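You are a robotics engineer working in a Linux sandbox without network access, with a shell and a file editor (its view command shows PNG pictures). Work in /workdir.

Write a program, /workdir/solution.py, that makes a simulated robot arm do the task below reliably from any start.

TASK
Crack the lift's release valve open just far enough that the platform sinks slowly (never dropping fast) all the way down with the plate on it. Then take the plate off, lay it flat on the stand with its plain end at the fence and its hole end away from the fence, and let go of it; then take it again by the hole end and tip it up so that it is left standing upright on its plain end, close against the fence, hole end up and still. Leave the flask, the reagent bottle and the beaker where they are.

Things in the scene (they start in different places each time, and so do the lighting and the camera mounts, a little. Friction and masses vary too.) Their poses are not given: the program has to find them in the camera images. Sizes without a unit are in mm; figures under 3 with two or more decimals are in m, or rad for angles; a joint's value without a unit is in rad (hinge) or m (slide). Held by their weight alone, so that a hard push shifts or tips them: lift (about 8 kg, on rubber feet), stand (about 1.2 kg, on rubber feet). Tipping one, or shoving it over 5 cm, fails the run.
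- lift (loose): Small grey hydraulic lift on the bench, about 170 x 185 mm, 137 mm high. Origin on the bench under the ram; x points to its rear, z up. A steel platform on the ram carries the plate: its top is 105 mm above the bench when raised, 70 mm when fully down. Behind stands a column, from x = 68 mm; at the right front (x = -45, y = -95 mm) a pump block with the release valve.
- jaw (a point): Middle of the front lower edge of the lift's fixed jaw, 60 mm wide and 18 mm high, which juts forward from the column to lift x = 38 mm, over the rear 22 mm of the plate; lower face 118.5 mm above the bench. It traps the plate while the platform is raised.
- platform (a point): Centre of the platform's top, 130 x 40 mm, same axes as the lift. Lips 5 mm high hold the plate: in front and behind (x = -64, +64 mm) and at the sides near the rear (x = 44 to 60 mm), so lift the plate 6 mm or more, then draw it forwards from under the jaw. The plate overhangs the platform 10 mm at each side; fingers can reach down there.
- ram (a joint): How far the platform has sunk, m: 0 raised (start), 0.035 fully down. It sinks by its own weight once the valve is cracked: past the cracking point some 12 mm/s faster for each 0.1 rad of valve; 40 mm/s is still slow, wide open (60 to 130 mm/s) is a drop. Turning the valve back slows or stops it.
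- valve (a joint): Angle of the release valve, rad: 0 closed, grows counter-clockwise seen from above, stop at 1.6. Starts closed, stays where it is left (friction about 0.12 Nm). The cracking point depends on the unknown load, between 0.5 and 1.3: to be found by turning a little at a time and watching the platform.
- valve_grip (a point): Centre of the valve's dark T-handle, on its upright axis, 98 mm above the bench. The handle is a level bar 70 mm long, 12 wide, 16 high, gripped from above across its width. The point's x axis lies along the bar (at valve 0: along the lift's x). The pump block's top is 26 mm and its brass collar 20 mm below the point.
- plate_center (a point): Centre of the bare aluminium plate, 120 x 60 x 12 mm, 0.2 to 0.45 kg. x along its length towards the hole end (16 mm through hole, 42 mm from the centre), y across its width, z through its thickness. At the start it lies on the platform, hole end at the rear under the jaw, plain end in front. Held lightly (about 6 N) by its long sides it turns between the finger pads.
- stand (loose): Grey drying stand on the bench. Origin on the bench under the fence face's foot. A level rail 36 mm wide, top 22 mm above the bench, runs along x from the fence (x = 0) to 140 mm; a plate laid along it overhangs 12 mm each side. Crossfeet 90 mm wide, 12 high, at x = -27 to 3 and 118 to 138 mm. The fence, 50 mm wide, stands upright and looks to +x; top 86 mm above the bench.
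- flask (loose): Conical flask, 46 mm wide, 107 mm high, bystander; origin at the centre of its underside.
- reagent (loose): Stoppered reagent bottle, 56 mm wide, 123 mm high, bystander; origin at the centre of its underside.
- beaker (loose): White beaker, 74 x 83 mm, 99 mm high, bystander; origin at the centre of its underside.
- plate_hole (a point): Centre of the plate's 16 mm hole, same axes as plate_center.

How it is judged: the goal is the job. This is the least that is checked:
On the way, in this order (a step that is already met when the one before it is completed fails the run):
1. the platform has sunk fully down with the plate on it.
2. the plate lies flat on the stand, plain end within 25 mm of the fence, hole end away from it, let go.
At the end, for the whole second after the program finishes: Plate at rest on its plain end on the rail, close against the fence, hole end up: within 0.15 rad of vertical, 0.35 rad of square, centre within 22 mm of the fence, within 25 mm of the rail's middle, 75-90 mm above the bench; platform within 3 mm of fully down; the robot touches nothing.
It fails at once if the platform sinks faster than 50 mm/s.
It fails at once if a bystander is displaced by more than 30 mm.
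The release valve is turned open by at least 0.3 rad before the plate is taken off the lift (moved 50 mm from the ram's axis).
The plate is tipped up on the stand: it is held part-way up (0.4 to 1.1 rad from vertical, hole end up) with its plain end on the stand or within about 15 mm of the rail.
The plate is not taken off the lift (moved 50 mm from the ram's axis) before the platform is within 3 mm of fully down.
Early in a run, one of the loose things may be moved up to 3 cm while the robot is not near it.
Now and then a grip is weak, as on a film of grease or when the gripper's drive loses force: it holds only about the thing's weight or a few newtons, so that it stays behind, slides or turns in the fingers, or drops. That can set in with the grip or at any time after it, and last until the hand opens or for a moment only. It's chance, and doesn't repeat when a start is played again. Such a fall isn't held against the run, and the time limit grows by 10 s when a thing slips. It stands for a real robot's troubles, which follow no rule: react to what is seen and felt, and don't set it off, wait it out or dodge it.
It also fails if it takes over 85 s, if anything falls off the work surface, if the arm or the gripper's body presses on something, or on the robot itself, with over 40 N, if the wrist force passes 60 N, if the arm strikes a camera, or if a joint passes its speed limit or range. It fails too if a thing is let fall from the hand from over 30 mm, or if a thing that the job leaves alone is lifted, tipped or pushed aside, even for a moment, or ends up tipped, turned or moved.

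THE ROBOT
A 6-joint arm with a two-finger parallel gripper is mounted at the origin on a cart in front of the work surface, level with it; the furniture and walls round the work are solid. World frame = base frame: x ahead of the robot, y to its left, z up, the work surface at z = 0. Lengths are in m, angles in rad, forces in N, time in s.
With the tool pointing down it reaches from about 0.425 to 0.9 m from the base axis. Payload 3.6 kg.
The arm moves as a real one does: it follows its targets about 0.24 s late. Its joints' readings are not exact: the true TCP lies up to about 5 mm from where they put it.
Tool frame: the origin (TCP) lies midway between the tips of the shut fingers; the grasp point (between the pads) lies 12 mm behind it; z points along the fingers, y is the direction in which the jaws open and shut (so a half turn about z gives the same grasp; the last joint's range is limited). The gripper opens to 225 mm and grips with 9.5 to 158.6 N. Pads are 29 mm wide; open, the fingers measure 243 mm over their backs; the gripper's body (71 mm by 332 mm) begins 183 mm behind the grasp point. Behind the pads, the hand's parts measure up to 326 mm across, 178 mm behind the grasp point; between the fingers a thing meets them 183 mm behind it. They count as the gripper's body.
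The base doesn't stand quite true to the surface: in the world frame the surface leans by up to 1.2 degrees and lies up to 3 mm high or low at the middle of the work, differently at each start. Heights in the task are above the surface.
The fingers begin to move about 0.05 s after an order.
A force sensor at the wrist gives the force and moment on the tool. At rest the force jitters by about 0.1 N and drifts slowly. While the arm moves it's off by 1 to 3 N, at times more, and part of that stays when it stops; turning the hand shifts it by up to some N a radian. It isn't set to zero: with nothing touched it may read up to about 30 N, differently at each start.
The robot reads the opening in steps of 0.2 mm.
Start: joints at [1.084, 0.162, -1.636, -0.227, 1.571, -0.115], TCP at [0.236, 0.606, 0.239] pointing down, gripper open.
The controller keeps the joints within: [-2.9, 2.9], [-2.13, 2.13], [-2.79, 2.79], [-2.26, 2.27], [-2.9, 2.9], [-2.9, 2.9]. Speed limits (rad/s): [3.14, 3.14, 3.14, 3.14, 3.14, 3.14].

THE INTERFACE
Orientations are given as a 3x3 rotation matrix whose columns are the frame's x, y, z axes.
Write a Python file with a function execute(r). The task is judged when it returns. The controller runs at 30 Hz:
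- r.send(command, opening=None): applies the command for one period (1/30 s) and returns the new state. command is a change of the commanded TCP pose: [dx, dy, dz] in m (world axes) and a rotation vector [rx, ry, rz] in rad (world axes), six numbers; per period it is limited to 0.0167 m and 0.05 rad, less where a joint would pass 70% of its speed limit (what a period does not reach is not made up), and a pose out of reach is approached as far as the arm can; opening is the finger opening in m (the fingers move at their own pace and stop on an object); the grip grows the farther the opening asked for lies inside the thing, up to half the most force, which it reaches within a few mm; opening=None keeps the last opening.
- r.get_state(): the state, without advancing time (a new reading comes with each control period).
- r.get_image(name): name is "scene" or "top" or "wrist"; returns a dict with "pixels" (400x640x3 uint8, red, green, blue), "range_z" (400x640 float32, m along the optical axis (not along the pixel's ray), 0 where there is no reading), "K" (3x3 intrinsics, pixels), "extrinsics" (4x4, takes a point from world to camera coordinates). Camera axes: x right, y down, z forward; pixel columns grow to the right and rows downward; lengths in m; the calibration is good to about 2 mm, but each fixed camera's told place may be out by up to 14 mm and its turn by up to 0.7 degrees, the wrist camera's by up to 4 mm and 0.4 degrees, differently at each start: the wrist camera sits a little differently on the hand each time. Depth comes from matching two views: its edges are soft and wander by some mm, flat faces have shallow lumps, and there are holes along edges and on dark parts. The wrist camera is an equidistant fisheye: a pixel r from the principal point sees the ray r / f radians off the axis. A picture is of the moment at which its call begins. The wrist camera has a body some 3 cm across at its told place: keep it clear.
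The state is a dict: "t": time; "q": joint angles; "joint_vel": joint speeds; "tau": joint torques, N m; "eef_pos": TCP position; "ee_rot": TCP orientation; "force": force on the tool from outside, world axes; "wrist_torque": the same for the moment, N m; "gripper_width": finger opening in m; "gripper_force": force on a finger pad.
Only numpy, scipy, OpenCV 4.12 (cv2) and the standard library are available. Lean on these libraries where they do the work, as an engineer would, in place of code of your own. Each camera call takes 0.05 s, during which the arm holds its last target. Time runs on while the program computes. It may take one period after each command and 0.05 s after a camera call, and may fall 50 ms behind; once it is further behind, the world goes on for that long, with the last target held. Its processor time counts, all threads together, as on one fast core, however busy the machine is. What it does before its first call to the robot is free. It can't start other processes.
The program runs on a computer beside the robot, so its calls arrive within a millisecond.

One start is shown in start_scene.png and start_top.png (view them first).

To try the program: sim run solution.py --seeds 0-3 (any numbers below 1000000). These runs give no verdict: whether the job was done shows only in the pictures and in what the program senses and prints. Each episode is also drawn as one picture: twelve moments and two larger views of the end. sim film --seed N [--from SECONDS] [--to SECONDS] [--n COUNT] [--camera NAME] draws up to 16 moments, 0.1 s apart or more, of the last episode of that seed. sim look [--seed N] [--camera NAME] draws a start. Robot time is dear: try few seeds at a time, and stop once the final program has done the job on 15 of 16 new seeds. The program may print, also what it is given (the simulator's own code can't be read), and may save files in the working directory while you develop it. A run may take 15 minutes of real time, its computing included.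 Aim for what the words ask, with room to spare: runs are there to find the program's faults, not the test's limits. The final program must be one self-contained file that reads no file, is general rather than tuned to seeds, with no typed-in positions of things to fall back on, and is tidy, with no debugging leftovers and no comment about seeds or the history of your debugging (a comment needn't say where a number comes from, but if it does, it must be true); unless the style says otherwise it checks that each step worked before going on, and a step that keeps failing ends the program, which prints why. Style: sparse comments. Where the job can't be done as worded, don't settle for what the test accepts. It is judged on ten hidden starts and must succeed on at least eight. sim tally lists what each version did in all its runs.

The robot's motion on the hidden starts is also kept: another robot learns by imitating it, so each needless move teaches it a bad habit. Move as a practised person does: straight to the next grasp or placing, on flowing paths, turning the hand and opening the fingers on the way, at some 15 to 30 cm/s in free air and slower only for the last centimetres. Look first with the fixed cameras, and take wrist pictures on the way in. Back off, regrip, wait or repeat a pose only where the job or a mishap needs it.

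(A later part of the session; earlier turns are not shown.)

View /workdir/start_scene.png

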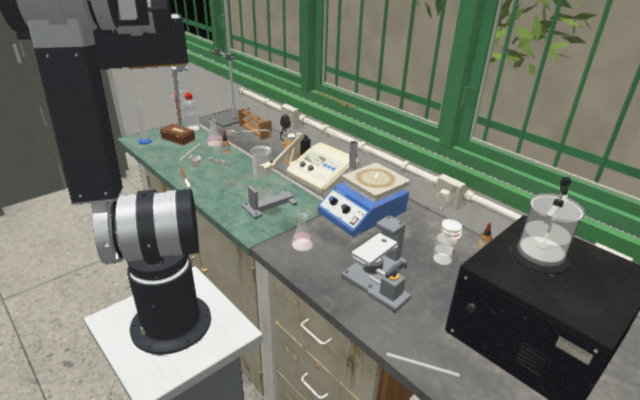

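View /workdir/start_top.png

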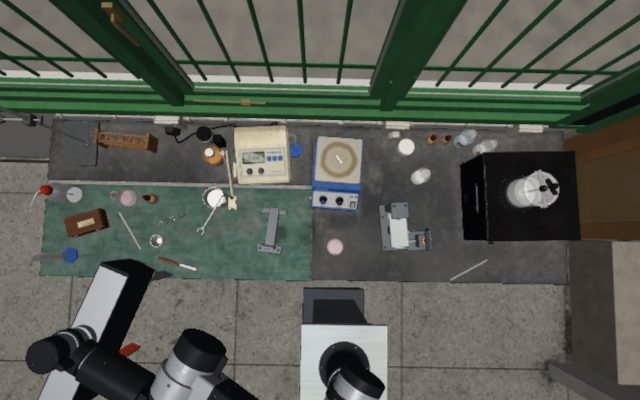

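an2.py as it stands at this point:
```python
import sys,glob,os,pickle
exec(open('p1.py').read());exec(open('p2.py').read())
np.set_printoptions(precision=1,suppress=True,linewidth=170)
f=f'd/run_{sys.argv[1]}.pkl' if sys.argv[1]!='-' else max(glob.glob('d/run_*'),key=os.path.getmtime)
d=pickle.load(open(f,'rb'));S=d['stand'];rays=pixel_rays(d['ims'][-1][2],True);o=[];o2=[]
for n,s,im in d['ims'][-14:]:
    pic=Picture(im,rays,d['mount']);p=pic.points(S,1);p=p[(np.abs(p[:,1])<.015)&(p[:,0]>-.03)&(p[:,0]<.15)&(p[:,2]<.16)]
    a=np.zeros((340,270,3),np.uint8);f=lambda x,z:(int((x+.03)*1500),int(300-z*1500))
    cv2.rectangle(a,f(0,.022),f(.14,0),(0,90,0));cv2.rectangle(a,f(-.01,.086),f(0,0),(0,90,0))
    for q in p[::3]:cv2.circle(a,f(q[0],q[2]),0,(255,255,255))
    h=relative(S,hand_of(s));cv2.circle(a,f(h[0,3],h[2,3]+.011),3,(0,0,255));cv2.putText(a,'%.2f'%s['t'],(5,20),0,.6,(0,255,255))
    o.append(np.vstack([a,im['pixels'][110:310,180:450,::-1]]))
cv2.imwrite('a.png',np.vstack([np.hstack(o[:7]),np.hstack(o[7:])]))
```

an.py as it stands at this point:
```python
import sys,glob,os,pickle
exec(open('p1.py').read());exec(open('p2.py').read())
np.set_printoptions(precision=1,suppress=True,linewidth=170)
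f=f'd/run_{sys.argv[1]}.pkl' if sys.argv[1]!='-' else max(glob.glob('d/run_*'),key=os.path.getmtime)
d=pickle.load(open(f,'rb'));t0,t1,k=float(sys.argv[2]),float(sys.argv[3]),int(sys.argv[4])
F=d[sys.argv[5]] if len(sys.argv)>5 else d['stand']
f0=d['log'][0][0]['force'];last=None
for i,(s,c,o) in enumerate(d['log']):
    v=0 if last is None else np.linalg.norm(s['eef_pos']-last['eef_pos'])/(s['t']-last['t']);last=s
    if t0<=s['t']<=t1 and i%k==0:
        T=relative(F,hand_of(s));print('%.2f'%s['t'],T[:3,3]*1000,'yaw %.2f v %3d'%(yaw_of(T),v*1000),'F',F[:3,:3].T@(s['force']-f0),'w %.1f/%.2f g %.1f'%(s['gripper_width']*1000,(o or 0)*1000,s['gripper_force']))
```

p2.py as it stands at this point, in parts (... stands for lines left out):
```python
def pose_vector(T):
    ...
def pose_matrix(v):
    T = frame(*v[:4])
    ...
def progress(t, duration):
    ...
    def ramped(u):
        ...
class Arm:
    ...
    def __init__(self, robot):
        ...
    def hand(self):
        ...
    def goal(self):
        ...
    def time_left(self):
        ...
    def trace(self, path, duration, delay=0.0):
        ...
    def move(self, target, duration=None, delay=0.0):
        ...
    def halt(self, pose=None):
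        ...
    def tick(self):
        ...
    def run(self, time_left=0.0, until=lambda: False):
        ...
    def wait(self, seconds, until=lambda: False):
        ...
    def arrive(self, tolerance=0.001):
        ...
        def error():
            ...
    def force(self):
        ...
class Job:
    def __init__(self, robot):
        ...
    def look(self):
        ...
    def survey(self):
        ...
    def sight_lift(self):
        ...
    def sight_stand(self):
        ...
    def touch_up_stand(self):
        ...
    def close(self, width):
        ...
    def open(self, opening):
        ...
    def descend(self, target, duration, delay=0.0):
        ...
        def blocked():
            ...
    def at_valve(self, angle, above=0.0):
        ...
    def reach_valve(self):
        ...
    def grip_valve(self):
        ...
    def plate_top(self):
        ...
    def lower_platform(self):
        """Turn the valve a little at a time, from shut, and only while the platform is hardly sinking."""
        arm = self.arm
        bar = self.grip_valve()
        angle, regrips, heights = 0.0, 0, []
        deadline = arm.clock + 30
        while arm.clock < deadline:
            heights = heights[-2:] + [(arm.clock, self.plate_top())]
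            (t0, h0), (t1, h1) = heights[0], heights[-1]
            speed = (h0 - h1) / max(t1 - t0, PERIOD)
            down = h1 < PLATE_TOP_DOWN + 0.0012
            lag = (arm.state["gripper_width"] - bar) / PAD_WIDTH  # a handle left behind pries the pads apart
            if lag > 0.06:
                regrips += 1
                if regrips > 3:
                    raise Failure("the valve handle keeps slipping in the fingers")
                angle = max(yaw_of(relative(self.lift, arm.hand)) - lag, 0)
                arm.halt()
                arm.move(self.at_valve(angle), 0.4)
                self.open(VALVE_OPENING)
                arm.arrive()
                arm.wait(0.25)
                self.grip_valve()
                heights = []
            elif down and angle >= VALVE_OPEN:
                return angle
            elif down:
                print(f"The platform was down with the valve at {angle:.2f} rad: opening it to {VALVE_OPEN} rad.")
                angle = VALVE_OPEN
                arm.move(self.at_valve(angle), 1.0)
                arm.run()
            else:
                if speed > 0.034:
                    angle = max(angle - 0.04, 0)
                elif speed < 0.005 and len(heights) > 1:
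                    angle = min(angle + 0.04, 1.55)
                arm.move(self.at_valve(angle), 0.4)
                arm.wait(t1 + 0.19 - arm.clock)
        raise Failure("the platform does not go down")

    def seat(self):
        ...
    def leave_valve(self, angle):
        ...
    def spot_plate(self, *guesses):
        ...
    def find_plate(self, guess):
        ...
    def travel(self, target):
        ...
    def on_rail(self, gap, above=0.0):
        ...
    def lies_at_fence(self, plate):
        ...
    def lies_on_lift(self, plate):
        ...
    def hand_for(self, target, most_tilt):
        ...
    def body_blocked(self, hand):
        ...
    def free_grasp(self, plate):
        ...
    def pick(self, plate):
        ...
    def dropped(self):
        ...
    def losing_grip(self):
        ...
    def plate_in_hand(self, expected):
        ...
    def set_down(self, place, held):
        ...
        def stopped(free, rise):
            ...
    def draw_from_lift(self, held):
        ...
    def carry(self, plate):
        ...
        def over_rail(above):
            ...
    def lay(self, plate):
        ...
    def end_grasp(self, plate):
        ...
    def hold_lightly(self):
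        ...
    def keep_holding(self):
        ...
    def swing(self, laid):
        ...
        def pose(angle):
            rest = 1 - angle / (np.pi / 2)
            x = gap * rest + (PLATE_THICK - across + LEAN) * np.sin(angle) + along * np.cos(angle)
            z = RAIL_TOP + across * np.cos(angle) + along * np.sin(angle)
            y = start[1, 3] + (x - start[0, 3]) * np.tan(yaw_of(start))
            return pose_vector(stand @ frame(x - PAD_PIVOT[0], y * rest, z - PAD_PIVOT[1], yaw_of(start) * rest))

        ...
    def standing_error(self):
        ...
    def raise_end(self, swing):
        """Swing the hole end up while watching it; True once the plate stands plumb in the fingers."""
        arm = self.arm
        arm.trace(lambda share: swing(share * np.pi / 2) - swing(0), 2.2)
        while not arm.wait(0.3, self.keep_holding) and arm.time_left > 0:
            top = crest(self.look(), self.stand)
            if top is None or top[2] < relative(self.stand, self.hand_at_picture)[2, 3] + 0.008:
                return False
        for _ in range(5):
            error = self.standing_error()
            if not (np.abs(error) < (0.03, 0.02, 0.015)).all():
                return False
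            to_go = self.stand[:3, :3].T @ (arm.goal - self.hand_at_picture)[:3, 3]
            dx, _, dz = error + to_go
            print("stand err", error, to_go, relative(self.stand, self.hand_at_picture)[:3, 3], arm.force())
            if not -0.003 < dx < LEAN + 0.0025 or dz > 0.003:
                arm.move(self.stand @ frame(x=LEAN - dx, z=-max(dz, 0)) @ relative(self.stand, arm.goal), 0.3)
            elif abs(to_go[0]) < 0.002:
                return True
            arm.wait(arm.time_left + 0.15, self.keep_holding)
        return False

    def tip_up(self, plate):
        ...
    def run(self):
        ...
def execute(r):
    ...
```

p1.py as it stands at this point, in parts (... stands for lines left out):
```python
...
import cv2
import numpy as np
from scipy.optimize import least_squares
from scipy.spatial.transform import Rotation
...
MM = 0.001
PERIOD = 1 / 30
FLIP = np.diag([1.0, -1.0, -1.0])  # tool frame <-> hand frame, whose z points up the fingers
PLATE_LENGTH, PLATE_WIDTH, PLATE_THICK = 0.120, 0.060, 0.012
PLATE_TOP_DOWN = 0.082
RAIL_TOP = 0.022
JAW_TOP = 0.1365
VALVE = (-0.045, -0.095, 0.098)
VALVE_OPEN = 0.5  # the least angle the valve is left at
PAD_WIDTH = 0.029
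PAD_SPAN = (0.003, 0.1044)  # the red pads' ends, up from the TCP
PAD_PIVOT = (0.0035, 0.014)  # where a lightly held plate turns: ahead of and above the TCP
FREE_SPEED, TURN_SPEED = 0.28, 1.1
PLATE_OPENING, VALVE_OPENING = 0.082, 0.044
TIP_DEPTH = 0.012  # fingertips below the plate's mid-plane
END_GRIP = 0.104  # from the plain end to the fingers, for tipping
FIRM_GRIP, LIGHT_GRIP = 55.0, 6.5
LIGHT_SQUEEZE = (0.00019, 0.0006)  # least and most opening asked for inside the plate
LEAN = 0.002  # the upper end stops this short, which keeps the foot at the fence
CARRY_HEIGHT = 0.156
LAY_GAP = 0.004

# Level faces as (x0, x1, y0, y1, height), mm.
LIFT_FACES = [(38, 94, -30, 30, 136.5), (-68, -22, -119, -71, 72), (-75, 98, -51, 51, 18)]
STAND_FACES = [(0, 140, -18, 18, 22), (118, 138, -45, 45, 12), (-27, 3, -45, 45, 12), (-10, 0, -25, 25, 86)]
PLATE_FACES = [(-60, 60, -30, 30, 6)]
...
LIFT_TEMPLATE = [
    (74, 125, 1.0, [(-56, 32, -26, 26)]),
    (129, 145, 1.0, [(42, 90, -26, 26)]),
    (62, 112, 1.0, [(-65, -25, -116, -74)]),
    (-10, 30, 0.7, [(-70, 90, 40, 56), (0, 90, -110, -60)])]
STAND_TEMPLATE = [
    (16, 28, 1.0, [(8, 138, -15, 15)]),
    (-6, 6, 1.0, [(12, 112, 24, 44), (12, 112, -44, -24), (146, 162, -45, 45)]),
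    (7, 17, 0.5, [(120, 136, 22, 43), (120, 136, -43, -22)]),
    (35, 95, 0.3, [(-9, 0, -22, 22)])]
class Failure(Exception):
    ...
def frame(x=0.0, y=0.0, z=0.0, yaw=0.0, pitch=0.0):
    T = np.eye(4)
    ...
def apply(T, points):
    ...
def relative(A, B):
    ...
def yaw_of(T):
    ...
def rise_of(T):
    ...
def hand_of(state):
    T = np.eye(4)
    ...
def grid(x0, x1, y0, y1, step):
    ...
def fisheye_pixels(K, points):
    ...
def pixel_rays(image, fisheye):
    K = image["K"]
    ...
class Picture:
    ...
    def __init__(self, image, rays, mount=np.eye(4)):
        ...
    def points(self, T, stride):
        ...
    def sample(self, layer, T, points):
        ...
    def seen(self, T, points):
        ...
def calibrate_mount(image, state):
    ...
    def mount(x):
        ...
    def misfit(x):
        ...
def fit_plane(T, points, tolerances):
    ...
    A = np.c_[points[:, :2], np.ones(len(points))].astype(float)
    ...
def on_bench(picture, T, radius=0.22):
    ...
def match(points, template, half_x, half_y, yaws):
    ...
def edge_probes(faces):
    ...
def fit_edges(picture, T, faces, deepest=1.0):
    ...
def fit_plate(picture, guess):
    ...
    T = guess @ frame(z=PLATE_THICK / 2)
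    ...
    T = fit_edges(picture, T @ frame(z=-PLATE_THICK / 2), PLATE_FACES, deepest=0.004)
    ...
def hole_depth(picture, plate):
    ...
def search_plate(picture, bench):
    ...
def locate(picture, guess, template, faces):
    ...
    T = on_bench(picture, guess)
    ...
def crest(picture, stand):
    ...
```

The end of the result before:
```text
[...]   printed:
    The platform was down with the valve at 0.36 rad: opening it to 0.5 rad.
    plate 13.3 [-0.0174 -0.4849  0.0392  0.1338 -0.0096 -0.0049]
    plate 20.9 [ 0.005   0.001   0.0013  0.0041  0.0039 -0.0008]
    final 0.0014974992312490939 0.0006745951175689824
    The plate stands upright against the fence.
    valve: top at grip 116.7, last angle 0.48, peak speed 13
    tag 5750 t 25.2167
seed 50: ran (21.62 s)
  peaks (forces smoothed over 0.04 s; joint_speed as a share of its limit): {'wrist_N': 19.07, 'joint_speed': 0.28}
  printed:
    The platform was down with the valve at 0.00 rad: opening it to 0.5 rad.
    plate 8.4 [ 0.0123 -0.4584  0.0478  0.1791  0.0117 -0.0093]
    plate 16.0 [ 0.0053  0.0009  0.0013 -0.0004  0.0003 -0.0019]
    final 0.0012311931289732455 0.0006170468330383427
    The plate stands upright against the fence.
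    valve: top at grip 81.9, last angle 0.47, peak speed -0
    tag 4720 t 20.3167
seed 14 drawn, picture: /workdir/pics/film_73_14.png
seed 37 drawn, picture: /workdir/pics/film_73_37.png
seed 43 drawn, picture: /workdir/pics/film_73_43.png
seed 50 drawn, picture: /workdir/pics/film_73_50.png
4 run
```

```bash
cd /workdir; python3 an2.py 6862; python3 an.py 6862 19.2 23.4 2
```

View /workdir/a.png

```text
19.22 [98.2  0.4 16.2] yaw 0.00 v  80 F [ 0.8 -0.1 -1. ] w 75.6/66.00 g 0.0
19.28 [102.5   0.8  16.5] yaw 0.00 v  58 F [ 0.5 -0.7 -0. ] w 68.8/66.00 g 0.0
19.35 [105.2   1.1  16.8] yaw 0.00 v  36 F [ 0.  -0.2 -0.3] w 66.7/66.00 g 0.0
19.42 [106.8   1.1  17.2] yaw 0.01 v  21 F [0.4 0.  0.3] w 66.2/66.00 g 0.0
19.48 [107.8   1.2  17.6] yaw 0.01 v  14 F [ 0.1 -0.  -0.2] w 66.0/59.81 g 0.0
19.55 [108.4   1.3  17.9] yaw 0.01 v   8 F [-0.1  0.3 -0. ] w 63.2/59.81 g 0.0
19.62 [108.6   1.2  18.1] yaw 0.01 v   3 F [-0.5 -0.1 -0.5] w 60.6/59.81 g 0.1
19.68 [108.7   1.3  18.1] yaw 0.01 v   1 F [-0.7  0.1 -0.6] w 60.0/59.81 g 5.8
19.75 [108.7   1.3  18.1] yaw 0.01 v   1 F [-0.6  0.2 -0.8] w 60.0/59.81 g 9.1
19.82 [108.8   1.4  18.1] yaw 0.01 v   0 F [-0.7  0.3 -1.2] w 60.0/59.81 g 9.1
19.88 [108.8   1.4  18.1] yaw 0.02 v   0 F [-0.2  0.3 -1.4] w 60.0/59.81 g 9.1
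19.95 [108.7   1.5  18.1] yaw 0.02 v   1 F [-0.1  0.1 -1.1] w 60.0/59.81 g 9.2
20.07 [108.5   1.6  18.1] yaw 0.02 v   3 F [ 1.4 -0.3  3.3] w 60.0/59.81 g 9.3
20.13 [107.4   2.2  18.4] yaw 0.02 v  23 F [-0.3 -0.1 -4.1] w 60.0/59.81 g 9.1
20.20 [106.7   2.6  21.3] yaw 0.02 v  57 F [-0.2  0.2 -4.3] w 60.0/59.81 g 6.8
20.27 [106.9   2.5  26.8] yaw 0.02 v  89 F [ 0.5 -0.4 -3.7] w 60.0/59.81 g 6.6
20.33 [106.9   2.3  33.4] yaw 0.02 v 100 F [ 0.9 -0.8 -2.8] w 60.0/59.81 g 6.6
20.45 [105.8   2.8  45. ] yaw 0.02 v 100 F [-0.1  1.  -2.8] w 60.0/59.81 g 6.7
20.52 [104.6   2.8  51. ] yaw 0.02 v  87 F [ 0.9  0.2 -2.9] w 60.0/59.81 g 6.7
20.58 [102.3   2.5  56.8] yaw 0.02 v  97 F [ 1.2  0.4 -3.5] w 60.0/59.81 g 6.7
20.65 [100.1   1.8  63.4] yaw 0.01 v 106 F [ 3.5 -0.1 -1.8] w 60.0/59.81 g 6.7
20.72 [97.5  0.9 69.8] yaw 0.01 v 104 F [ 1.2 -0.3 -2.4] w 60.0/59.81 g 6.7
20.83 [93.4 -1.2 81.4] yaw 0.01 v 107 F [-0.1  0.3 -1.7] w 60.0/59.81 g 6.7
20.90 [90.8 -2.  86.9] yaw 0.01 v  86 F [ 3.7 -0.8 -1.2] w 60.0/59.81 g 6.7
20.97 [85.7 -1.9 90.8] yaw 0.01 v  98 F [ 1.7  0.2 -3.3] w 60.0/59.81 g 6.6
21.03 [80.  -1.6 94.4] yaw 0.01 v 102 F [ 0.9  0.3 -3.1] w 60.0/59.81 g 6.6
21.10 [74.2 -1.4 97.9] yaw 0.01 v 100 F [ 1.2  0.8 -2.5] w 60.0/59.81 g 6.6
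21.22 [ 64.2  -1.2 103.8] yaw 0.01 v  98 F [-0.8  0.6 -2.2] w 60.0/59.81 g 6.5
21.28 [ 59.   -1.2 106.5] yaw 0.01 v  85 F [ 1.   0.3 -3.1] w 60.0/59.81 g 6.5
21.35 [ 53.1  -1.1 109. ] yaw 0.01 v  99 F [ 0.7 -0.1 -2.4] w 60.0/59.81 g 6.4
21.42 [ 46.8  -1.2 111.4] yaw 0.00 v 101 F [ 0.9 -0.5 -2.9] w 60.0/59.81 g 6.4
21.48 [ 40.3  -1.2 113.4] yaw 0.00 v 101 F [ 0.1  0.2 -2. ] w 60.0/59.81 g 6.4
21.60 [ 29.   -1.3 116. ] yaw 0.00 v  99 F [ 0.1  1.  -2.5] w 60.0/59.81 g 6.4
21.67 [ 23.3  -1.3 116.9] yaw 0.00 v  82 F [ 0.9 -0.1 -2. ] w 60.0/59.81 g 6.4
21.73 [ 17.6  -1.2 117.3] yaw 0.00 v  86 F [ 0.9  1.2 -2.2] w 60.0/59.81 g 6.4
21.80 [ 12.4  -1.1 117.5] yaw 0.00 v  74 F [ 0.8 -0.   0.5] w 60.0/59.81 g 6.5
21.87 [  8.2  -1.  117.5] yaw 0.00 v  58 F [-0.  -0.9  1. ] w 60.0/59.81 g 6.6
21.98 [  3.7  -0.7 117.3] yaw 0.00 v  34 F [ 1.9 -1.4  2.8] w 60.0/59.81 g 6.7
22.05 [  2.7  -0.7 117.4] yaw 0.00 v  12 F [ 2.8 -0.2  1.6] w 60.0/59.81 g 6.6
22.12 [  2.2  -0.7 117.4] yaw 0.00 v   4 F [ 3.  -0.5  1.1] w 60.0/59.81 g 6.6
22.23 [  1.9  -0.7 117.4] yaw 0.00 v   1 F [ 2.8 -0.3  0.7] w 60.0/59.81 g 6.5
22.30 [  1.8  -0.7 117.4] yaw 0.00 v   2 F [-0.6 -0.4  0.5] w 60.4/82.00 g 0.0
22.37 [  1.5  -0.6 117. ] yaw -0.00 v   6 F [-0.3 -0.3 -0.1] w 66.3/82.00 g 0.0
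22.43 [  1.4  -0.6 117. ] yaw -0.00 v   0 F [-0.4 -0.  -0.1] w 74.6/82.00 g 0.0
22.50 [  1.4  -0.6 117. ] yaw -0.00 v   0 F [-0.2 -0.  -0.1] w 80.1/82.00 g 0.0
22.57 [  1.3  -0.6 117. ] yaw -0.00 v   0 F [-0.3  0.2 -1.6] w 81.5/82.00 g 0.0
22.63 [  1.6  -0.7 117.8] yaw -0.00 v  16 F [ 0.3 -0.3 -1. ] w 81.8/82.00 g 0.0
22.70 [  1.5  -0.7 119.5] yaw -0.00 v  28 F [ 0.6  0.1 -0.7] w 82.0/82.00 g 0.0
22.77 [  0.1   0.2 122.6] yaw -0.00 v  62 F [-0.6  0.7 -3.5] w 82.0/82.00 g 0.0
22.83 [  0.2   0.2 129.3] yaw -0.00 v 112 F [-0.2 -0.8 -1.4] w 82.0/82.00 g 0.0
22.90 [  0.8  -0.2 137.8] yaw -0.00 v 131 F [-0.2  0.5 -0.6] w 82.0/82.00 g 0.0
22.97 [  1.3  -0.4 146.3] yaw -0.00 v 124 F [0.  1.3 0.2] w 82.0/82.00 g 0.0
23.03 [  1.6  -0.6 153.5] yaw -0.00 v 100 F [-0.  -0.   1.3] w 82.0/82.00 g 0.0
23.10 [  1.7  -0.6 158.7] yaw -0.00 v  71 F [-0.1  1.3  1.1] w 82.0/82.00 g 0.0
23.17 [  1.9  -0.7 162.2] yaw -0.00 v  46 F [-0.   0.7  0.4] w 82.0/82.00 g 0.0
23.23 [  2.   -0.8 164.4] yaw -0.00 v  28 F [-0.6  0.2 -0.2] w 82.0/82.00 g 0.0
```

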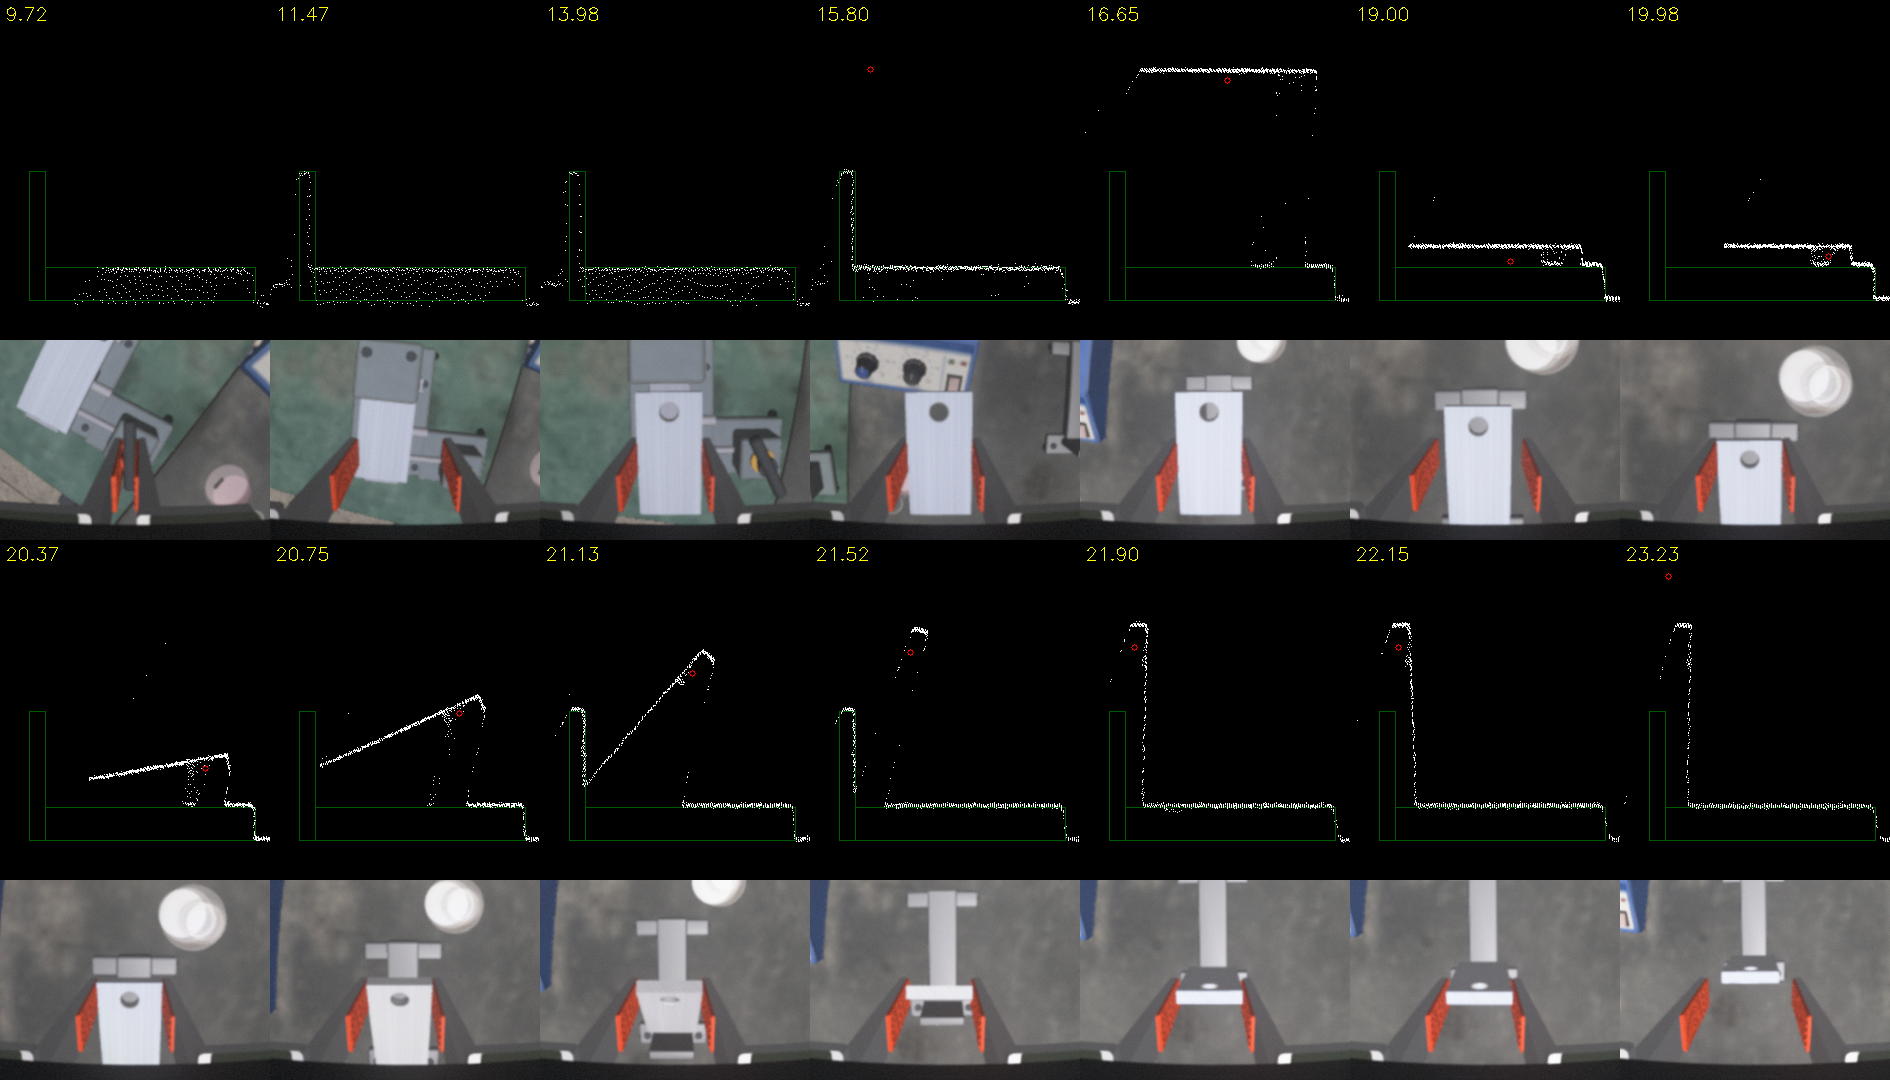

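```bash
cd /workdir; python3 - <<'E'
s=open('p2.py').read()
s=s.replace("            x = gap * rest + (PLATE_THICK - across + LEAN) * np.sin(angle) + along * np.cos(angle)\n",
"""            foot = gap * rest ** 3 + LEAN * (1 - rest) ** 3
            x = foot + (PLATE_THICK - across) * np.sin(angle) + along * np.cos(angle)
""")
s=s.replace("swing(0), 2.2)","swing(0), 2.5)")
s=s.replace("""                angle = VALVE_OPEN
                arm.move(self.at_valve(angle), 1.0)
""","""                arm.move(self.at_valve(VALVE_OPEN), 0.4 + 1.2 * (VALVE_OPEN - angle))
                angle = VALVE_OPEN
""")
s=s.replace("if not -0.003 < dx < LEAN + 0.0025 or dz","if not -0.003 < dx < LEAN + 0.001 or dz").replace("frame(x=LEAN - dx,","frame(x=0.001 - dx,")
open('p2.py','w').write(s)
s=open('p1.py').read()
s=s.replace("55.0, 6.5","55.0, 5.3").replace("(0.00019,","(0.000155,").replace("LEAN = 0.002","LEAN = 0.003")
open('p1.py','w').write(s)
E
cat > rock.py <<'E'

_op=Job.open;_re=Job.raise_end;_f={}
def _raise(self,sw):
    lk=self.look;o=[]
    def look():
        p=lk();q=p.points(self.stand,2);q=q[(np.abs(q[:,1])<.015)&(q[:,0]>.012)&(q[:,0]<crest(p,self.stand)[0]-.03)&(q[:,2]>.03)&(q[:,2]<.15)]
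        if len(q)>60:
            k=cv2.fitLine(q[:,[0,2]],cv2.DIST_HUBER,.001,1e-4,1e-4)[:,0];a=np.arctan(k[1]/k[0])
            o.append('%.2f:%.0f'%(a,1000*(k[3]-(k[2]-.002)*np.tan(a)-.012*np.cos(a)-.023)))
        return p
    self.look=look;ok=_re(self,sw);self.look=lk;_f['ok']=ok;print('angle:end height',o);return ok
def _open(self,w):
    _op(self,w)
    if _f.pop('ok',0):
        print('rock',' '.join('%.1f'%(1000*self.standing_error()[0]) for _ in range(24)))
Job.open=_open;Job.raise_end=_raise
E
cat p1.py p2.py rec.py rock.py > devr.py; rm d/run_*; sim run devr.py --seeds 14,52-56 | grep -v -E "drawn|platform was|plate [0-9]"
```

```text
seed 14: ran (26.35 s)
  peaks (forces smoothed over 0.04 s; joint_speed as a share of its limit): {'wrist_N': 9.8, 'joint_speed': 0.26}
  printed:
    stand err [ 0.0015 -0.0002  0.0009] [-0.0015 -0.0006 -0.0003] [0.0049 0.     0.1173] [11.0492  4.7344  1.6304]
    angle:end height ['-0.06:2', '0.15:-1', '0.46:-0', '0.74:6']
    rock 3.8 0.6 0.9 3.8 0.3 2.3 3.4 0.3 3.5 1.6 1.5 3.2 0.3 3.1 1.3 1.8 3.1 0.6 3.4 0.8 3.4 0.7 3.0 1.4
    final 0.0018877992928028105 0.0007404880523681767
    The plate stands upright against the fence.
    valve: top at grip 116.6, last angle 0.48, peak speed 14
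    tag 6862 t 25.05
seed 52: ran (22.37 s)
  peaks (forces smoothed over 0.04 s; joint_speed as a share of its limit): {'wrist_N': 10.94, 'joint_speed': 0.28}
  printed:
    stand err [ 0.0053 -0.0002 -0.    ] [-0.0003 -0.0007 -0.0005] [0.004  0.0002 0.1169] [ 3.6021 -1.4471  0.9368]
    stand err [ 0.0006 -0.     -0.    ] [ 0.0001 -0.0008 -0.0002] [-0.0002  0.0004  0.1166] [ 7.4627 -2.7543 -1.7129]
    angle:end height ['-0.02:1', '0.19:-0', '0.56:-2', '0.84:1']
    rock 4.6 1.7 0.8 4.5 2.0 1.0 4.5 2.5 0.1 4.4 1.7 0.9 4.3 2.0 1.9 4.1 1.1 3.3 3.0 1.1 4.4 1.2 3.2 2.1
    final 0.002630174212157726 -0.00010041427612303422
    The plate stands upright against the fence.
    valve: top at grip 82.0, last angle 0.47, peak speed 0
    tag 3364 t 21.0667
seed 53: ran (68.59 s, 0.12 s of it while the program computed)
  peaks (forces smoothed over 0.04 s; joint_speed as a share of its limit): {'wrist_N': 10.2, 'joint_speed': 0.28}
  printed:
    The plate slipped or was not gripped: taking it again.
    The plate slipped or was not gripped: taking it again.
    The plate slipped or was not gripped: taking it again.
    The plate slipped or was not gripped: taking it again.
    The plate slipped or was not gripped: taking it again.
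    The plate slipped or was not gripped: taking it again.
    The plate slipped or was not gripped: taking it again.
    The plate slipped or was not gripped: taking it again.
    Stopped: the plate keeps slipping or falling
    valve: top at grip 82.0, last angle 0.47, peak speed -0
    tag 18754 t 67.1667
seed 54: ran (71.03 s, 0.13 s of it while the program computed)
  peaks (forces smoothed over 0.04 s; joint_speed as a share of its limit): {'wrist_N': 24.57, 'joint_speed': 0.3}
  printed:
    The plate slipped or was not gripped: taking it again.
    The plate slipped or was not gripped: taking it again.
    The plate slipped or was not gripped: taking it again.
    The plate slipped or was not gripped: taking it again.
    The plate slipped or was not gripped: taking it again.
    The plate slipped or was not gripped: taking it again.
    The plate slipped or was not gripped: taking it again.
    The plate slipped or was not gripped: taking it again.
    Stopped: the plate keeps slipping or falling
    valve: top at grip 82.0, last angle 0.47, peak speed 0
    tag 2788 t 69.675
seed 55: ran (21.95 s)
  peaks (forces smoothed over 0.04 s; joint_speed as a share of its limit): {'wrist_N': 9.73, 'joint_speed': 0.28}
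  printed:
    stand err [0.0026 0.0005 0.0005] [-0.0015 -0.0005 -0.0007] [0.0049 0.0011 0.1176] [-0.0316  6.9333 11.8341]
    angle:end height ['-0.13:6', '0.20:-0', '0.54:1', '0.88:-4']
    rock 0.5 0.4 0.3 0.6 0.9 0.8 1.0 0.7 0.5 0.6 0.4 0.8 0.5 0.9 0.7 0.5 1.0 0.7 0.7 0.5 0.7 0.5 0.6 0.4
    final 0.00035352171957492816 0.0004962580204010136
    The plate stands upright against the fence.
    valve: top at grip 82.0, last angle 0.47, peak speed 0
    tag 685 t 20.65
seed 56: ran (24.4 s)
  peaks (forces smoothed over 0.04 s; joint_speed as a share of its limit): {'wrist_N': 8.28, 'joint_speed': 0.28}
  printed:
    stand err [ 0.0064 -0.0004  0.0004] [-0.0024 -0.0007 -0.0009] [0.007  0.0007 0.1178] [11.77    4.6054 18.0582]
    stand err [0.0012 0.0005 0.0004] [-0.0006 -0.0005 -0.0006] [0.0018 0.0008 0.1176] [14.6806  5.251  16.158 ]
    angle:end height ['0.15:-0', '0.46:-0', '0.81:-5']
    rock 1.6 1.5 1.5 2.1 1.1 1.4 1.6 1.4 1.3 1.4 1.1 1.2 1.5 1.5 1.5 1.5 1.0 1.4 1.6 1.5 1.9 1.8 2.0 1.6
    final 0.0009526880979537963 0.0003508524894714482
    The plate stands upright against the fence.
    valve: top at grip 82.1, last angle 0.48, peak speed 0
    tag 11569 t 23.1
6 run
```

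```bash
cd /workdir; python3 an.py 18754 7 18 4 lift | cut -c1-110; python3 an.py 2788 9 17 6 lift | cut -c1-110
```

```text
7.05 [ -1.7  -3.3 121.2] yaw 0.01 v  32 F [1.1 0.3 0.4] w 82.0/82.00 g 0.0
7.18 [  3.2  -0.5 119.2] yaw 0.00 v  60 F [ 1.2 -0.1  3.4] w 82.0/82.00 g 0.0
7.32 [  4.1   0.5 107.5] yaw 0.00 v 115 F [ 0.6 -0.9  0.3] w 82.0/82.00 g 0.0
7.45 [ 3.7  0.8 91.5] yaw 0.00 v 118 F [0.5 1.1 0.3] w 82.0/82.00 g 0.0
7.58 [ 3.2  1.  78.4] yaw 0.00 v  83 F [ 0.9 -0.5 -0.4] w 82.0/82.00 g 0.0
7.72 [ 1.8  0.8 70.5] yaw 0.00 v  45 F [ 0.3  0.5 -0.3] w 82.0/82.00 g 0.0
7.85 [ 0.7  0.7 67.2] yaw 0.00 v  17 F [0.6 0.4 0.2] w 82.0/82.00 g 0.0
7.98 [ 0.1  0.6 65.9] yaw 0.00 v   7 F [0.5 0.3 0.4] w 79.0/54.00 g 0.0
8.12 [-0.2  0.4 65.4] yaw 0.00 v   4 F [ 1.2 -5.9  0.9] w 62.9/54.00 g 0.9
8.25 [-0.2  0.5 65.4] yaw 0.00 v   0 F [-1.1 -0.7  3.7] w 59.5/54.00 g 79.3
8.38 [-0.2  0.5 65.4] yaw 0.00 v   1 F [-0.2  0.9  3.2] w 59.5/54.00 g 79.3
8.52 [-0.9 -0.2 65.4] yaw -0.00 v  19 F [2.6 1.2 2.2] w 59.5/54.00 g 79.3
8.65 [-1.6 -1.1 69.4] yaw -0.00 v  56 F [ 0.2 -0.7 -4.3] w 59.5/54.00 g 79.3
8.78 [ 1.2 -0.6 77. ] yaw -0.00 v  49 F [ 1.4  0.9 -2.1] w 59.5/54.00 g 79.3
8.92 [ 1.1 -0.6 83.8] yaw -0.00 v  65 F [ 4.6  0.5 -1.1] w 59.5/54.00 g 79.3
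9.05 [-11.3  -1.   85.6] yaw -0.00 v 133 F [ 0.8 -1.  -3. ] w 59.5/54.00 g 79.3
9.18 [-27.2  -0.8  84.3] yaw -0.00 v 100 F [-1.2 -0.3 -4.5] w 59.5/54.00 g 79.3
9.37 [-37.2  -0.4  84.4] yaw -0.00 v  32 F [-0.3  0.4 -4.3] w 59.5/54.00 g 79.3
9.50 [-38.2  -0.5  85.1] yaw -0.00 v   0 F [ 0.4  0.  -3.9] w 59.5/54.00 g 79.3
9.68 [-38.3  -0.5  84.7] yaw -0.00 v  10 F [ 0.5  0.  -2.5] w 59.5/54.00 g 79.3
9.82 [-37.6  -0.3  83.8] yaw -0.00 v  13 F [ 0.4 -0.1 -2.6] w 59.5/54.00 g 79.3
9.95 [-35.1   0.5  83.3] yaw -0.00 v  23 F [ 0.9 -1.3 -2.6] w 59.5/54.00 g 79.3
10.08 [-33.2   1.3  80.8] yaw 0.00 v  34 F [ 0.   0.8 -1.4] w 59.5/54.00 g 79.3
10.22 [-31.5   0.7  74.5] yaw -0.00 v  58 F [-2.8  0.6 -5.4] w 59.5/54.00 g 79.3
10.35 [-17.2   1.4  75.5] yaw -0.00 v 113 F [ 0.9 -0.9 -2.4] w 59.5/54.00 g 79.3
10.48 [-5.9  1.2 76.6] yaw -0.00 v  63 F [ 1.7  0.1 -2. ] w 59.5/54.00 g 79.3
10.62 [-1.7  0.6 76.1] yaw -0.00 v  19 F [ 0.7  0.1 -2.8] w 59.5/54.00 g 79.3
10.75 [ 0.5  0.5 74.6] yaw -0.00 v  23 F [-0.3  0.1 -3.2] w 59.5/54.00 g 79.3
10.88 [ 3.8  1.2 73.6] yaw -0.00 v  25 F [ 0.   0.  -3.1] w 59.5/54.00 g 79.3
11.02 [ 4.3  1.3 71.5] yaw -0.00 v  28 F [ 0.7  0.3 -2.8] w 59.5/54.00 g 79.3
11.15 [ 3.3  1.  69.6] yaw -0.00 v   3 F [-0.7 -0.3  3.6] w 59.5/54.00 g 79.3
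11.28 [ 3.2  0.8 69.3] yaw -0.00 v   3 F [ 0.8 -0.   6.8] w 59.5/54.00 g 79.3
11.42 [ 3.2  0.8 69.2] yaw -0.00 v   0 F [ 0.2 -0.3  7.6] w 59.5/82.00 g 79.3
11.55 [ 2.   0.4 67.9] yaw -0.00 v  14 F [ 0.9 -0.7 -0.2] w 69.9/82.00 g 0.0
11.68 [ 1.4  0.3 67.2] yaw -0.00 v   4 F [ 0.8 -0.4  0.3] w 81.1/82.00 g 0.0
11.82 [ 1.2  0.2 67. ] yaw -0.00 v   1 F [ 0.9 -0.3  0.2] w 82.0/82.00 g 0.0
12.00 [ 1.1  0.2 67. ] yaw -0.00 v   0 F [ 0.7 -0.2  0.3] w 82.0/82.00 g 0.0
12.13 [ 1.1  0.2 66.9] yaw -0.00 v   0 F [ 0.7 -0.3  0.4] w 82.0/82.00 g 0.0
12.27 [ 0.5  0.  66.9] yaw -0.00 v  17 F [ 1.8 -0.1 -1.6] w 82.0/82.00 g 0.0
12.40 [-6.4 -1.9 71.8] yaw -0.01 v  93 F [ 0.6  0.3 -4.2] w 82.0/82.00 g 0.0
12.53 [-11.6  -1.2  92. ] yaw -0.03 v 189 F [ 1.3 -0.9 -2.9] w 82.0/82.00 g 0.0
12.67 [-19.    0.6 121.3] yaw -0.06 v 244 F [ 1.3 -0.2 -1.9] w 82.0/82.00 g 0.0
12.80 [-28.    2.8 154.7] yaw -0.09 v 264 F [ 0.4 -1.2  0.8] w 82.0/82.00 g 0.0
12.93 [-37.1   4.8 187.2] yaw -0.13 v 238 F [-0.6  0.2  2.2] w 82.0/82.00 g 0.0
13.07 [-44.5   6.1 211.9] yaw -0.15 v 161 F [-0.1 -0.1  2.9] w 82.0/82.00 g 0.0
13.20 [-49.    6.7 225.6] yaw -0.17 v  80 F [0.6 0.7 1.3] w 82.0/82.00 g 0.0
13.33 [-50.4   7.8 232.7] yaw -0.17 v  41 F [0.5 0.5 0.5] w 82.0/82.00 g 0.0
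13.52 [-50.8   8.9 236.7] yaw -0.17 v  13 F [ 0.4 -0.4  0.1] w 82.0/82.00 g 0.0
13.65 [-50.9   9.3 237.8] yaw -0.18 v   6 F [ 0.6  0.2 -0.1] w 82.0/82.00 g 0.0
13.78 [-50.8   9.5 238.2] yaw -0.18 v   0 F [0.7 0.  0.1] w 82.0/82.00 g 0.0
13.92 [-50.5   9.4 238.3] yaw -0.18 v   8 F [-1.3 -0.5 -3.7] w 82.0/82.00 g 0.0
14.05 [-43.9  11.  234.2] yaw -0.16 v 103 F [0.1 0.3 2.1] w 82.0/82.00 g 0.0
14.18 [-35.2  10.9 214.6] yaw -0.13 v 192 F [ 0.1 -1.2  0.4] w 82.0/82.00 g 0.0
14.32 [-22.5   9.6 187.8] yaw -0.09 v 230 F [-0.3  1.  -0.6] w 82.0/82.00 g 0.0
14.45 [-10.9   8.  161.8] yaw -0.05 v 195 F [ 1.  -2.  -1.5] w 82.0/82.00 g 0.0
14.58 [ -3.4   6.8 144.1] yaw -0.03 v 111 F [ 0.2  0.  -2. ] w 82.0/82.00 g 0.0
14.77 [  0.4   5.2 133.3] yaw -0.01 v  43 F [ 0.7 -0.5 -0.3] w 82.0/82.00 g 0.0
14.90 [  0.8   3.9 129.3] yaw -0.01 v  27 F [ 0.1 -0.4  0.7] w 82.0/82.00 g 0.0
15.03 [  1.3   2.9 123.9] yaw -0.01 v  55 F [ 0.6 -0.1  1.8] w 82.0/82.00 g 0.0
15.17 [  2.    1.9 112.4] yaw -0.01 v 104 F [ 1.7 -0.1  1.8] w 82.0/82.00 g 0.0
15.30 [ 2.9  0.6 96.2] yaw -0.01 v 127 F [0.7 0.1 0.6] w 82.0/82.00 g 0.0
15.43 [ 3.5 -0.6 81.1] yaw -0.01 v  99 F [ 0.9 -1.3 -1. ] w 82.0/82.00 g 0.0
15.57 [ 3.5 -0.2 72.3] yaw -0.01 v  47 F [ 0.1 -0.2 -1.1] w 82.0/82.00 g 0.0
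15.70 [ 3.5  0.6 69. ] yaw -0.01 v  15 F [ 0.1  0.3 -0.4] w 82.0/82.00 g 0.0
15.83 [ 3.5  1.  67.9] yaw -0.01 v   5 F [ 0.7  0.3 -0.1] w 75.6/54.00 g 0.0
15.97 [ 3.4  1.1 67.6] yaw -0.01 v   2 F [-0.7 -1.7  2.4] w 59.5/54.00 g 81.9
16.10 [ 3.5  1.  67.6] yaw -0.01 v   0 F [-1.6 -2.2  3.2] w 59.5/54.00 g 79.3
16.23 [ 3.6  1.  67.6] yaw -0.01 v   0 F [-1.  -1.   2.9] w 59.5/54.00 g 79.3
16.37 [ 1.7  0.5 67.7] yaw -0.01 v  28 F [ 0.2  0.3 -4.2] w 59.5/54.00 g 79.3
16.50 [ 2.9  0.5 73.9] yaw -0.01 v  74 F [ 0.1  0.2 -2.5] w 59.5/54.00 g 79.3
16.63 [ 4.8  0.9 80.8] yaw -0.01 v  37 F [ 1.4 -0.  -2.4] w 59.5/54.00 g 79.3
16.77 [ 3.3  1.  87.7] yaw -0.01 v  60 F [ 4.3 -0.5 -0. ] w 59.5/54.00 g 79.3
16.90 [-12.4   0.9  87.5] yaw -0.01 v 133 F [-1.3 -0.8 -2.2] w 59.5/54.00 g 79.3
17.03 [-26.6   1.3  86.4] yaw -0.01 v  84 F [-1.8 -0.5 -3.2] w 59.5/54.00 g 79.3
17.22 [-34.6   1.6  87.3] yaw -0.01 v  27 F [-1.4  0.  -0.3] w 59.5/54.00 g 79.3
17.40 [-34.8   1.6  87.4] yaw -0.01 v   0 F [ 0.9 -0.1 -2.6] w 59.5/54.00 g 79.3
17.53 [-35.1   1.5  86.4] yaw -0.01 v  13 F [ 0.1 -0.6 -3.2] w 59.5/54.00 g 79.3
17.67 [-35.1   1.5  84.5] yaw -0.01 v  16 F [-1.2 -0.9 -4.4] w 59.5/54.00 g 79.3
17.80 [-33.    1.8  82.8] yaw -0.01 v  30 F [ 0.4  0.3 -1.8] w 59.5/54.00 g 79.3
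17.93 [-31.2   1.   78.9] yaw -0.00 v  40 F [-0.6 -0.1 -3.6] w 59.5/54.00 g 79.3
9.06 [-7.2  0.2 85.7] yaw -0.00 v 113 F [ 1.   1.2 -2.7] w 59.5/54.00 g 79.3
9.26 [-30.1  -0.5  83.9] yaw -0.00 v  83 F [-0.6  0.2 -4. ] w 59.5/54.00 g 79.3
9.51 [-38.2  -0.6  84.8] yaw -0.00 v   0 F [-0.5  0.8 -3.6] w 59.5/54.00 g 79.3
9.76 [-38.4  -0.8  84.1] yaw -0.00 v  11 F [-1.4  0.1 -5. ] w 59.5/54.00 g 79.3
9.96 [-35.5   0.6  83.8] yaw -0.00 v  27 F [-0.3  0.7 -3.4] w 59.5/54.00 g 79.3
10.16 [-33.5   0.7  79.3] yaw -0.00 v  40 F [-0.3  1.4 -1.6] w 59.5/54.00 g 79.3
10.36 [-20.7  -0.9  74.9] yaw -0.00 v 118 F [ 0.2 -0.6 -4. ] w 59.5/54.00 g 79.3
10.56 [-4.5 -0.1 76.6] yaw -0.00 v  47 F [ 0.6  0.3 -3.5] w 59.5/54.00 g 79.3
10.76 [-0.3  0.2 75.1] yaw -0.00 v  20 F [-0.5  0.  -4.2] w 59.5/54.00 g 79.3
10.96 [ 4.1  1.9 73.5] yaw -0.00 v  23 F [ 0.8  0.7 -3.4] w 59.5/54.00 g 79.3
11.16 [ 2.6  1.2 69.6] yaw 0.00 v  16 F [-0.7 -0.  -1.4] w 59.5/54.00 g 79.3
11.36 [ 2.5  1.1 69.1] yaw 0.00 v   2 F [1.2 1.1 4.7] w 59.5/54.00 g 79.3
11.56 [ 0.9  0.5 67.5] yaw 0.00 v   6 F [-0.4  0.1 -0.1] w 74.2/82.00 g 0.0
11.76 [ 0.8  0.4 67.3] yaw 0.00 v   0 F [-0.5  0.4  0.3] w 81.8/82.00 g 0.0
12.01 [ 0.8  0.4 67.3] yaw -0.00 v   0 F [-0.3  0.5  0.2] w 82.0/82.00 g 0.0
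12.21 [ 0.7  0.3 67.2] yaw -0.00 v   4 F [1.1 1.3 2.7] w 82.0/82.00 g 0.0
12.41 [-7.9 -2.7 75.9] yaw 0.00 v 121 F [ 0.7 -0.6 -2.4] w 82.0/82.00 g 0.0
12.61 [-17.7  -0.4 113.6] yaw -0.01 v 236 F [ 1.6  0.5 -0.8] w 82.0/82.00 g 0.0
12.81 [-31.2   2.  163.4] yaw -0.02 v 263 F [-1.4  0.2  0.3] w 82.0/82.00 g 0.0
13.01 [-43.7   3.3 206.8] yaw -0.02 v 183 F [-1.5  0.9  1.6] w 82.0/82.00 g 0.0
13.21 [-50.2   3.3 227.6] yaw -0.03 v  67 F [-0.3  1.2  0.3] w 82.0/82.00 g 0.0
13.46 [-50.9   4.1 236.3] yaw -0.03 v  16 F [-0.5  0.6  0.5] w 82.0/82.00 g 0.0
13.66 [-50.9   4.5 238. ] yaw -0.03 v   5 F [-0.2  0.4  0. ] w 82.0/82.00 g 0.0
13.86 [-50.8   4.4 238.3] yaw -0.03 v   0 F [-0.1  0.5 -0. ] w 82.0/82.00 g 0.0
14.06 [-42.8   7.3 230.2] yaw -0.03 v 127 F [-0.9  0.6  2. ] w 82.0/82.00 g 0.0
14.26 [-26.3   7.5 194.8] yaw -0.02 v 228 F [ 0.2  0.1 -1.4] w 82.0/82.00 g 0.0
14.46 [ -9.3   6.7 156.4] yaw -0.01 v 175 F [-0.1  0.9 -1.1] w 82.0/82.00 g 0.0
14.71 [ -0.6   5.4 135. ] yaw 0.00 v  49 F [ 0.1  1.4 -0.1] w 82.0/82.00 g 0.0
14.91 [  0.1   3.5 128.6] yaw 0.00 v  30 F [-0.5  0.3  0.5] w 82.0/82.00 g 0.0
15.11 [  0.8   2.6 116. ] yaw 0.00 v  94 F [-1.4  0.1  0.5] w 82.0/82.00 g 0.0
15.31 [ 1.6  2.1 92. ] yaw 0.00 v 125 F [-1.4  0.4  0.7] w 82.0/82.00 g 0.0
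15.51 [ 1.8  1.7 73.7] yaw 0.00 v  59 F [-0.6  0.2 -1.1] w 82.0/82.00 g 0.0
15.71 [ 2.1  1.6 68.4] yaw 0.00 v  11 F [-0.6  0.6 -0.1] w 82.0/54.00 g 0.0
15.91 [ 2.2  1.6 67.5] yaw 0.00 v   2 F [-0.7  0.9  0.2] w 62.9/54.00 g 0.0
16.11 [ 2.4  1.2 67.4] yaw 0.00 v   0 F [-3.6 -2.6  4.8] w 59.5/54.00 g 79.3
16.31 [ 1.5  0.4 67.3] yaw 0.00 v  23 F [ 1.4  1.2 -2.6] w 59.5/54.00 g 79.3
16.51 [ 3.1 -0.  76.1] yaw -0.00 v  72 F [-0.6  0.3 -3.1] w 59.5/54.00 g 79.3
16.71 [ 3.7  0.9 85.9] yaw 0.00 v  67 F [ 3.3  0.8 -2.6] w 59.5/54.00 g 79.3
16.91 [-17.6   1.4  87. ] yaw 0.00 v 128 F [-1.1  1.6 -5.2] w 59.5/54.00 g 79.3
```

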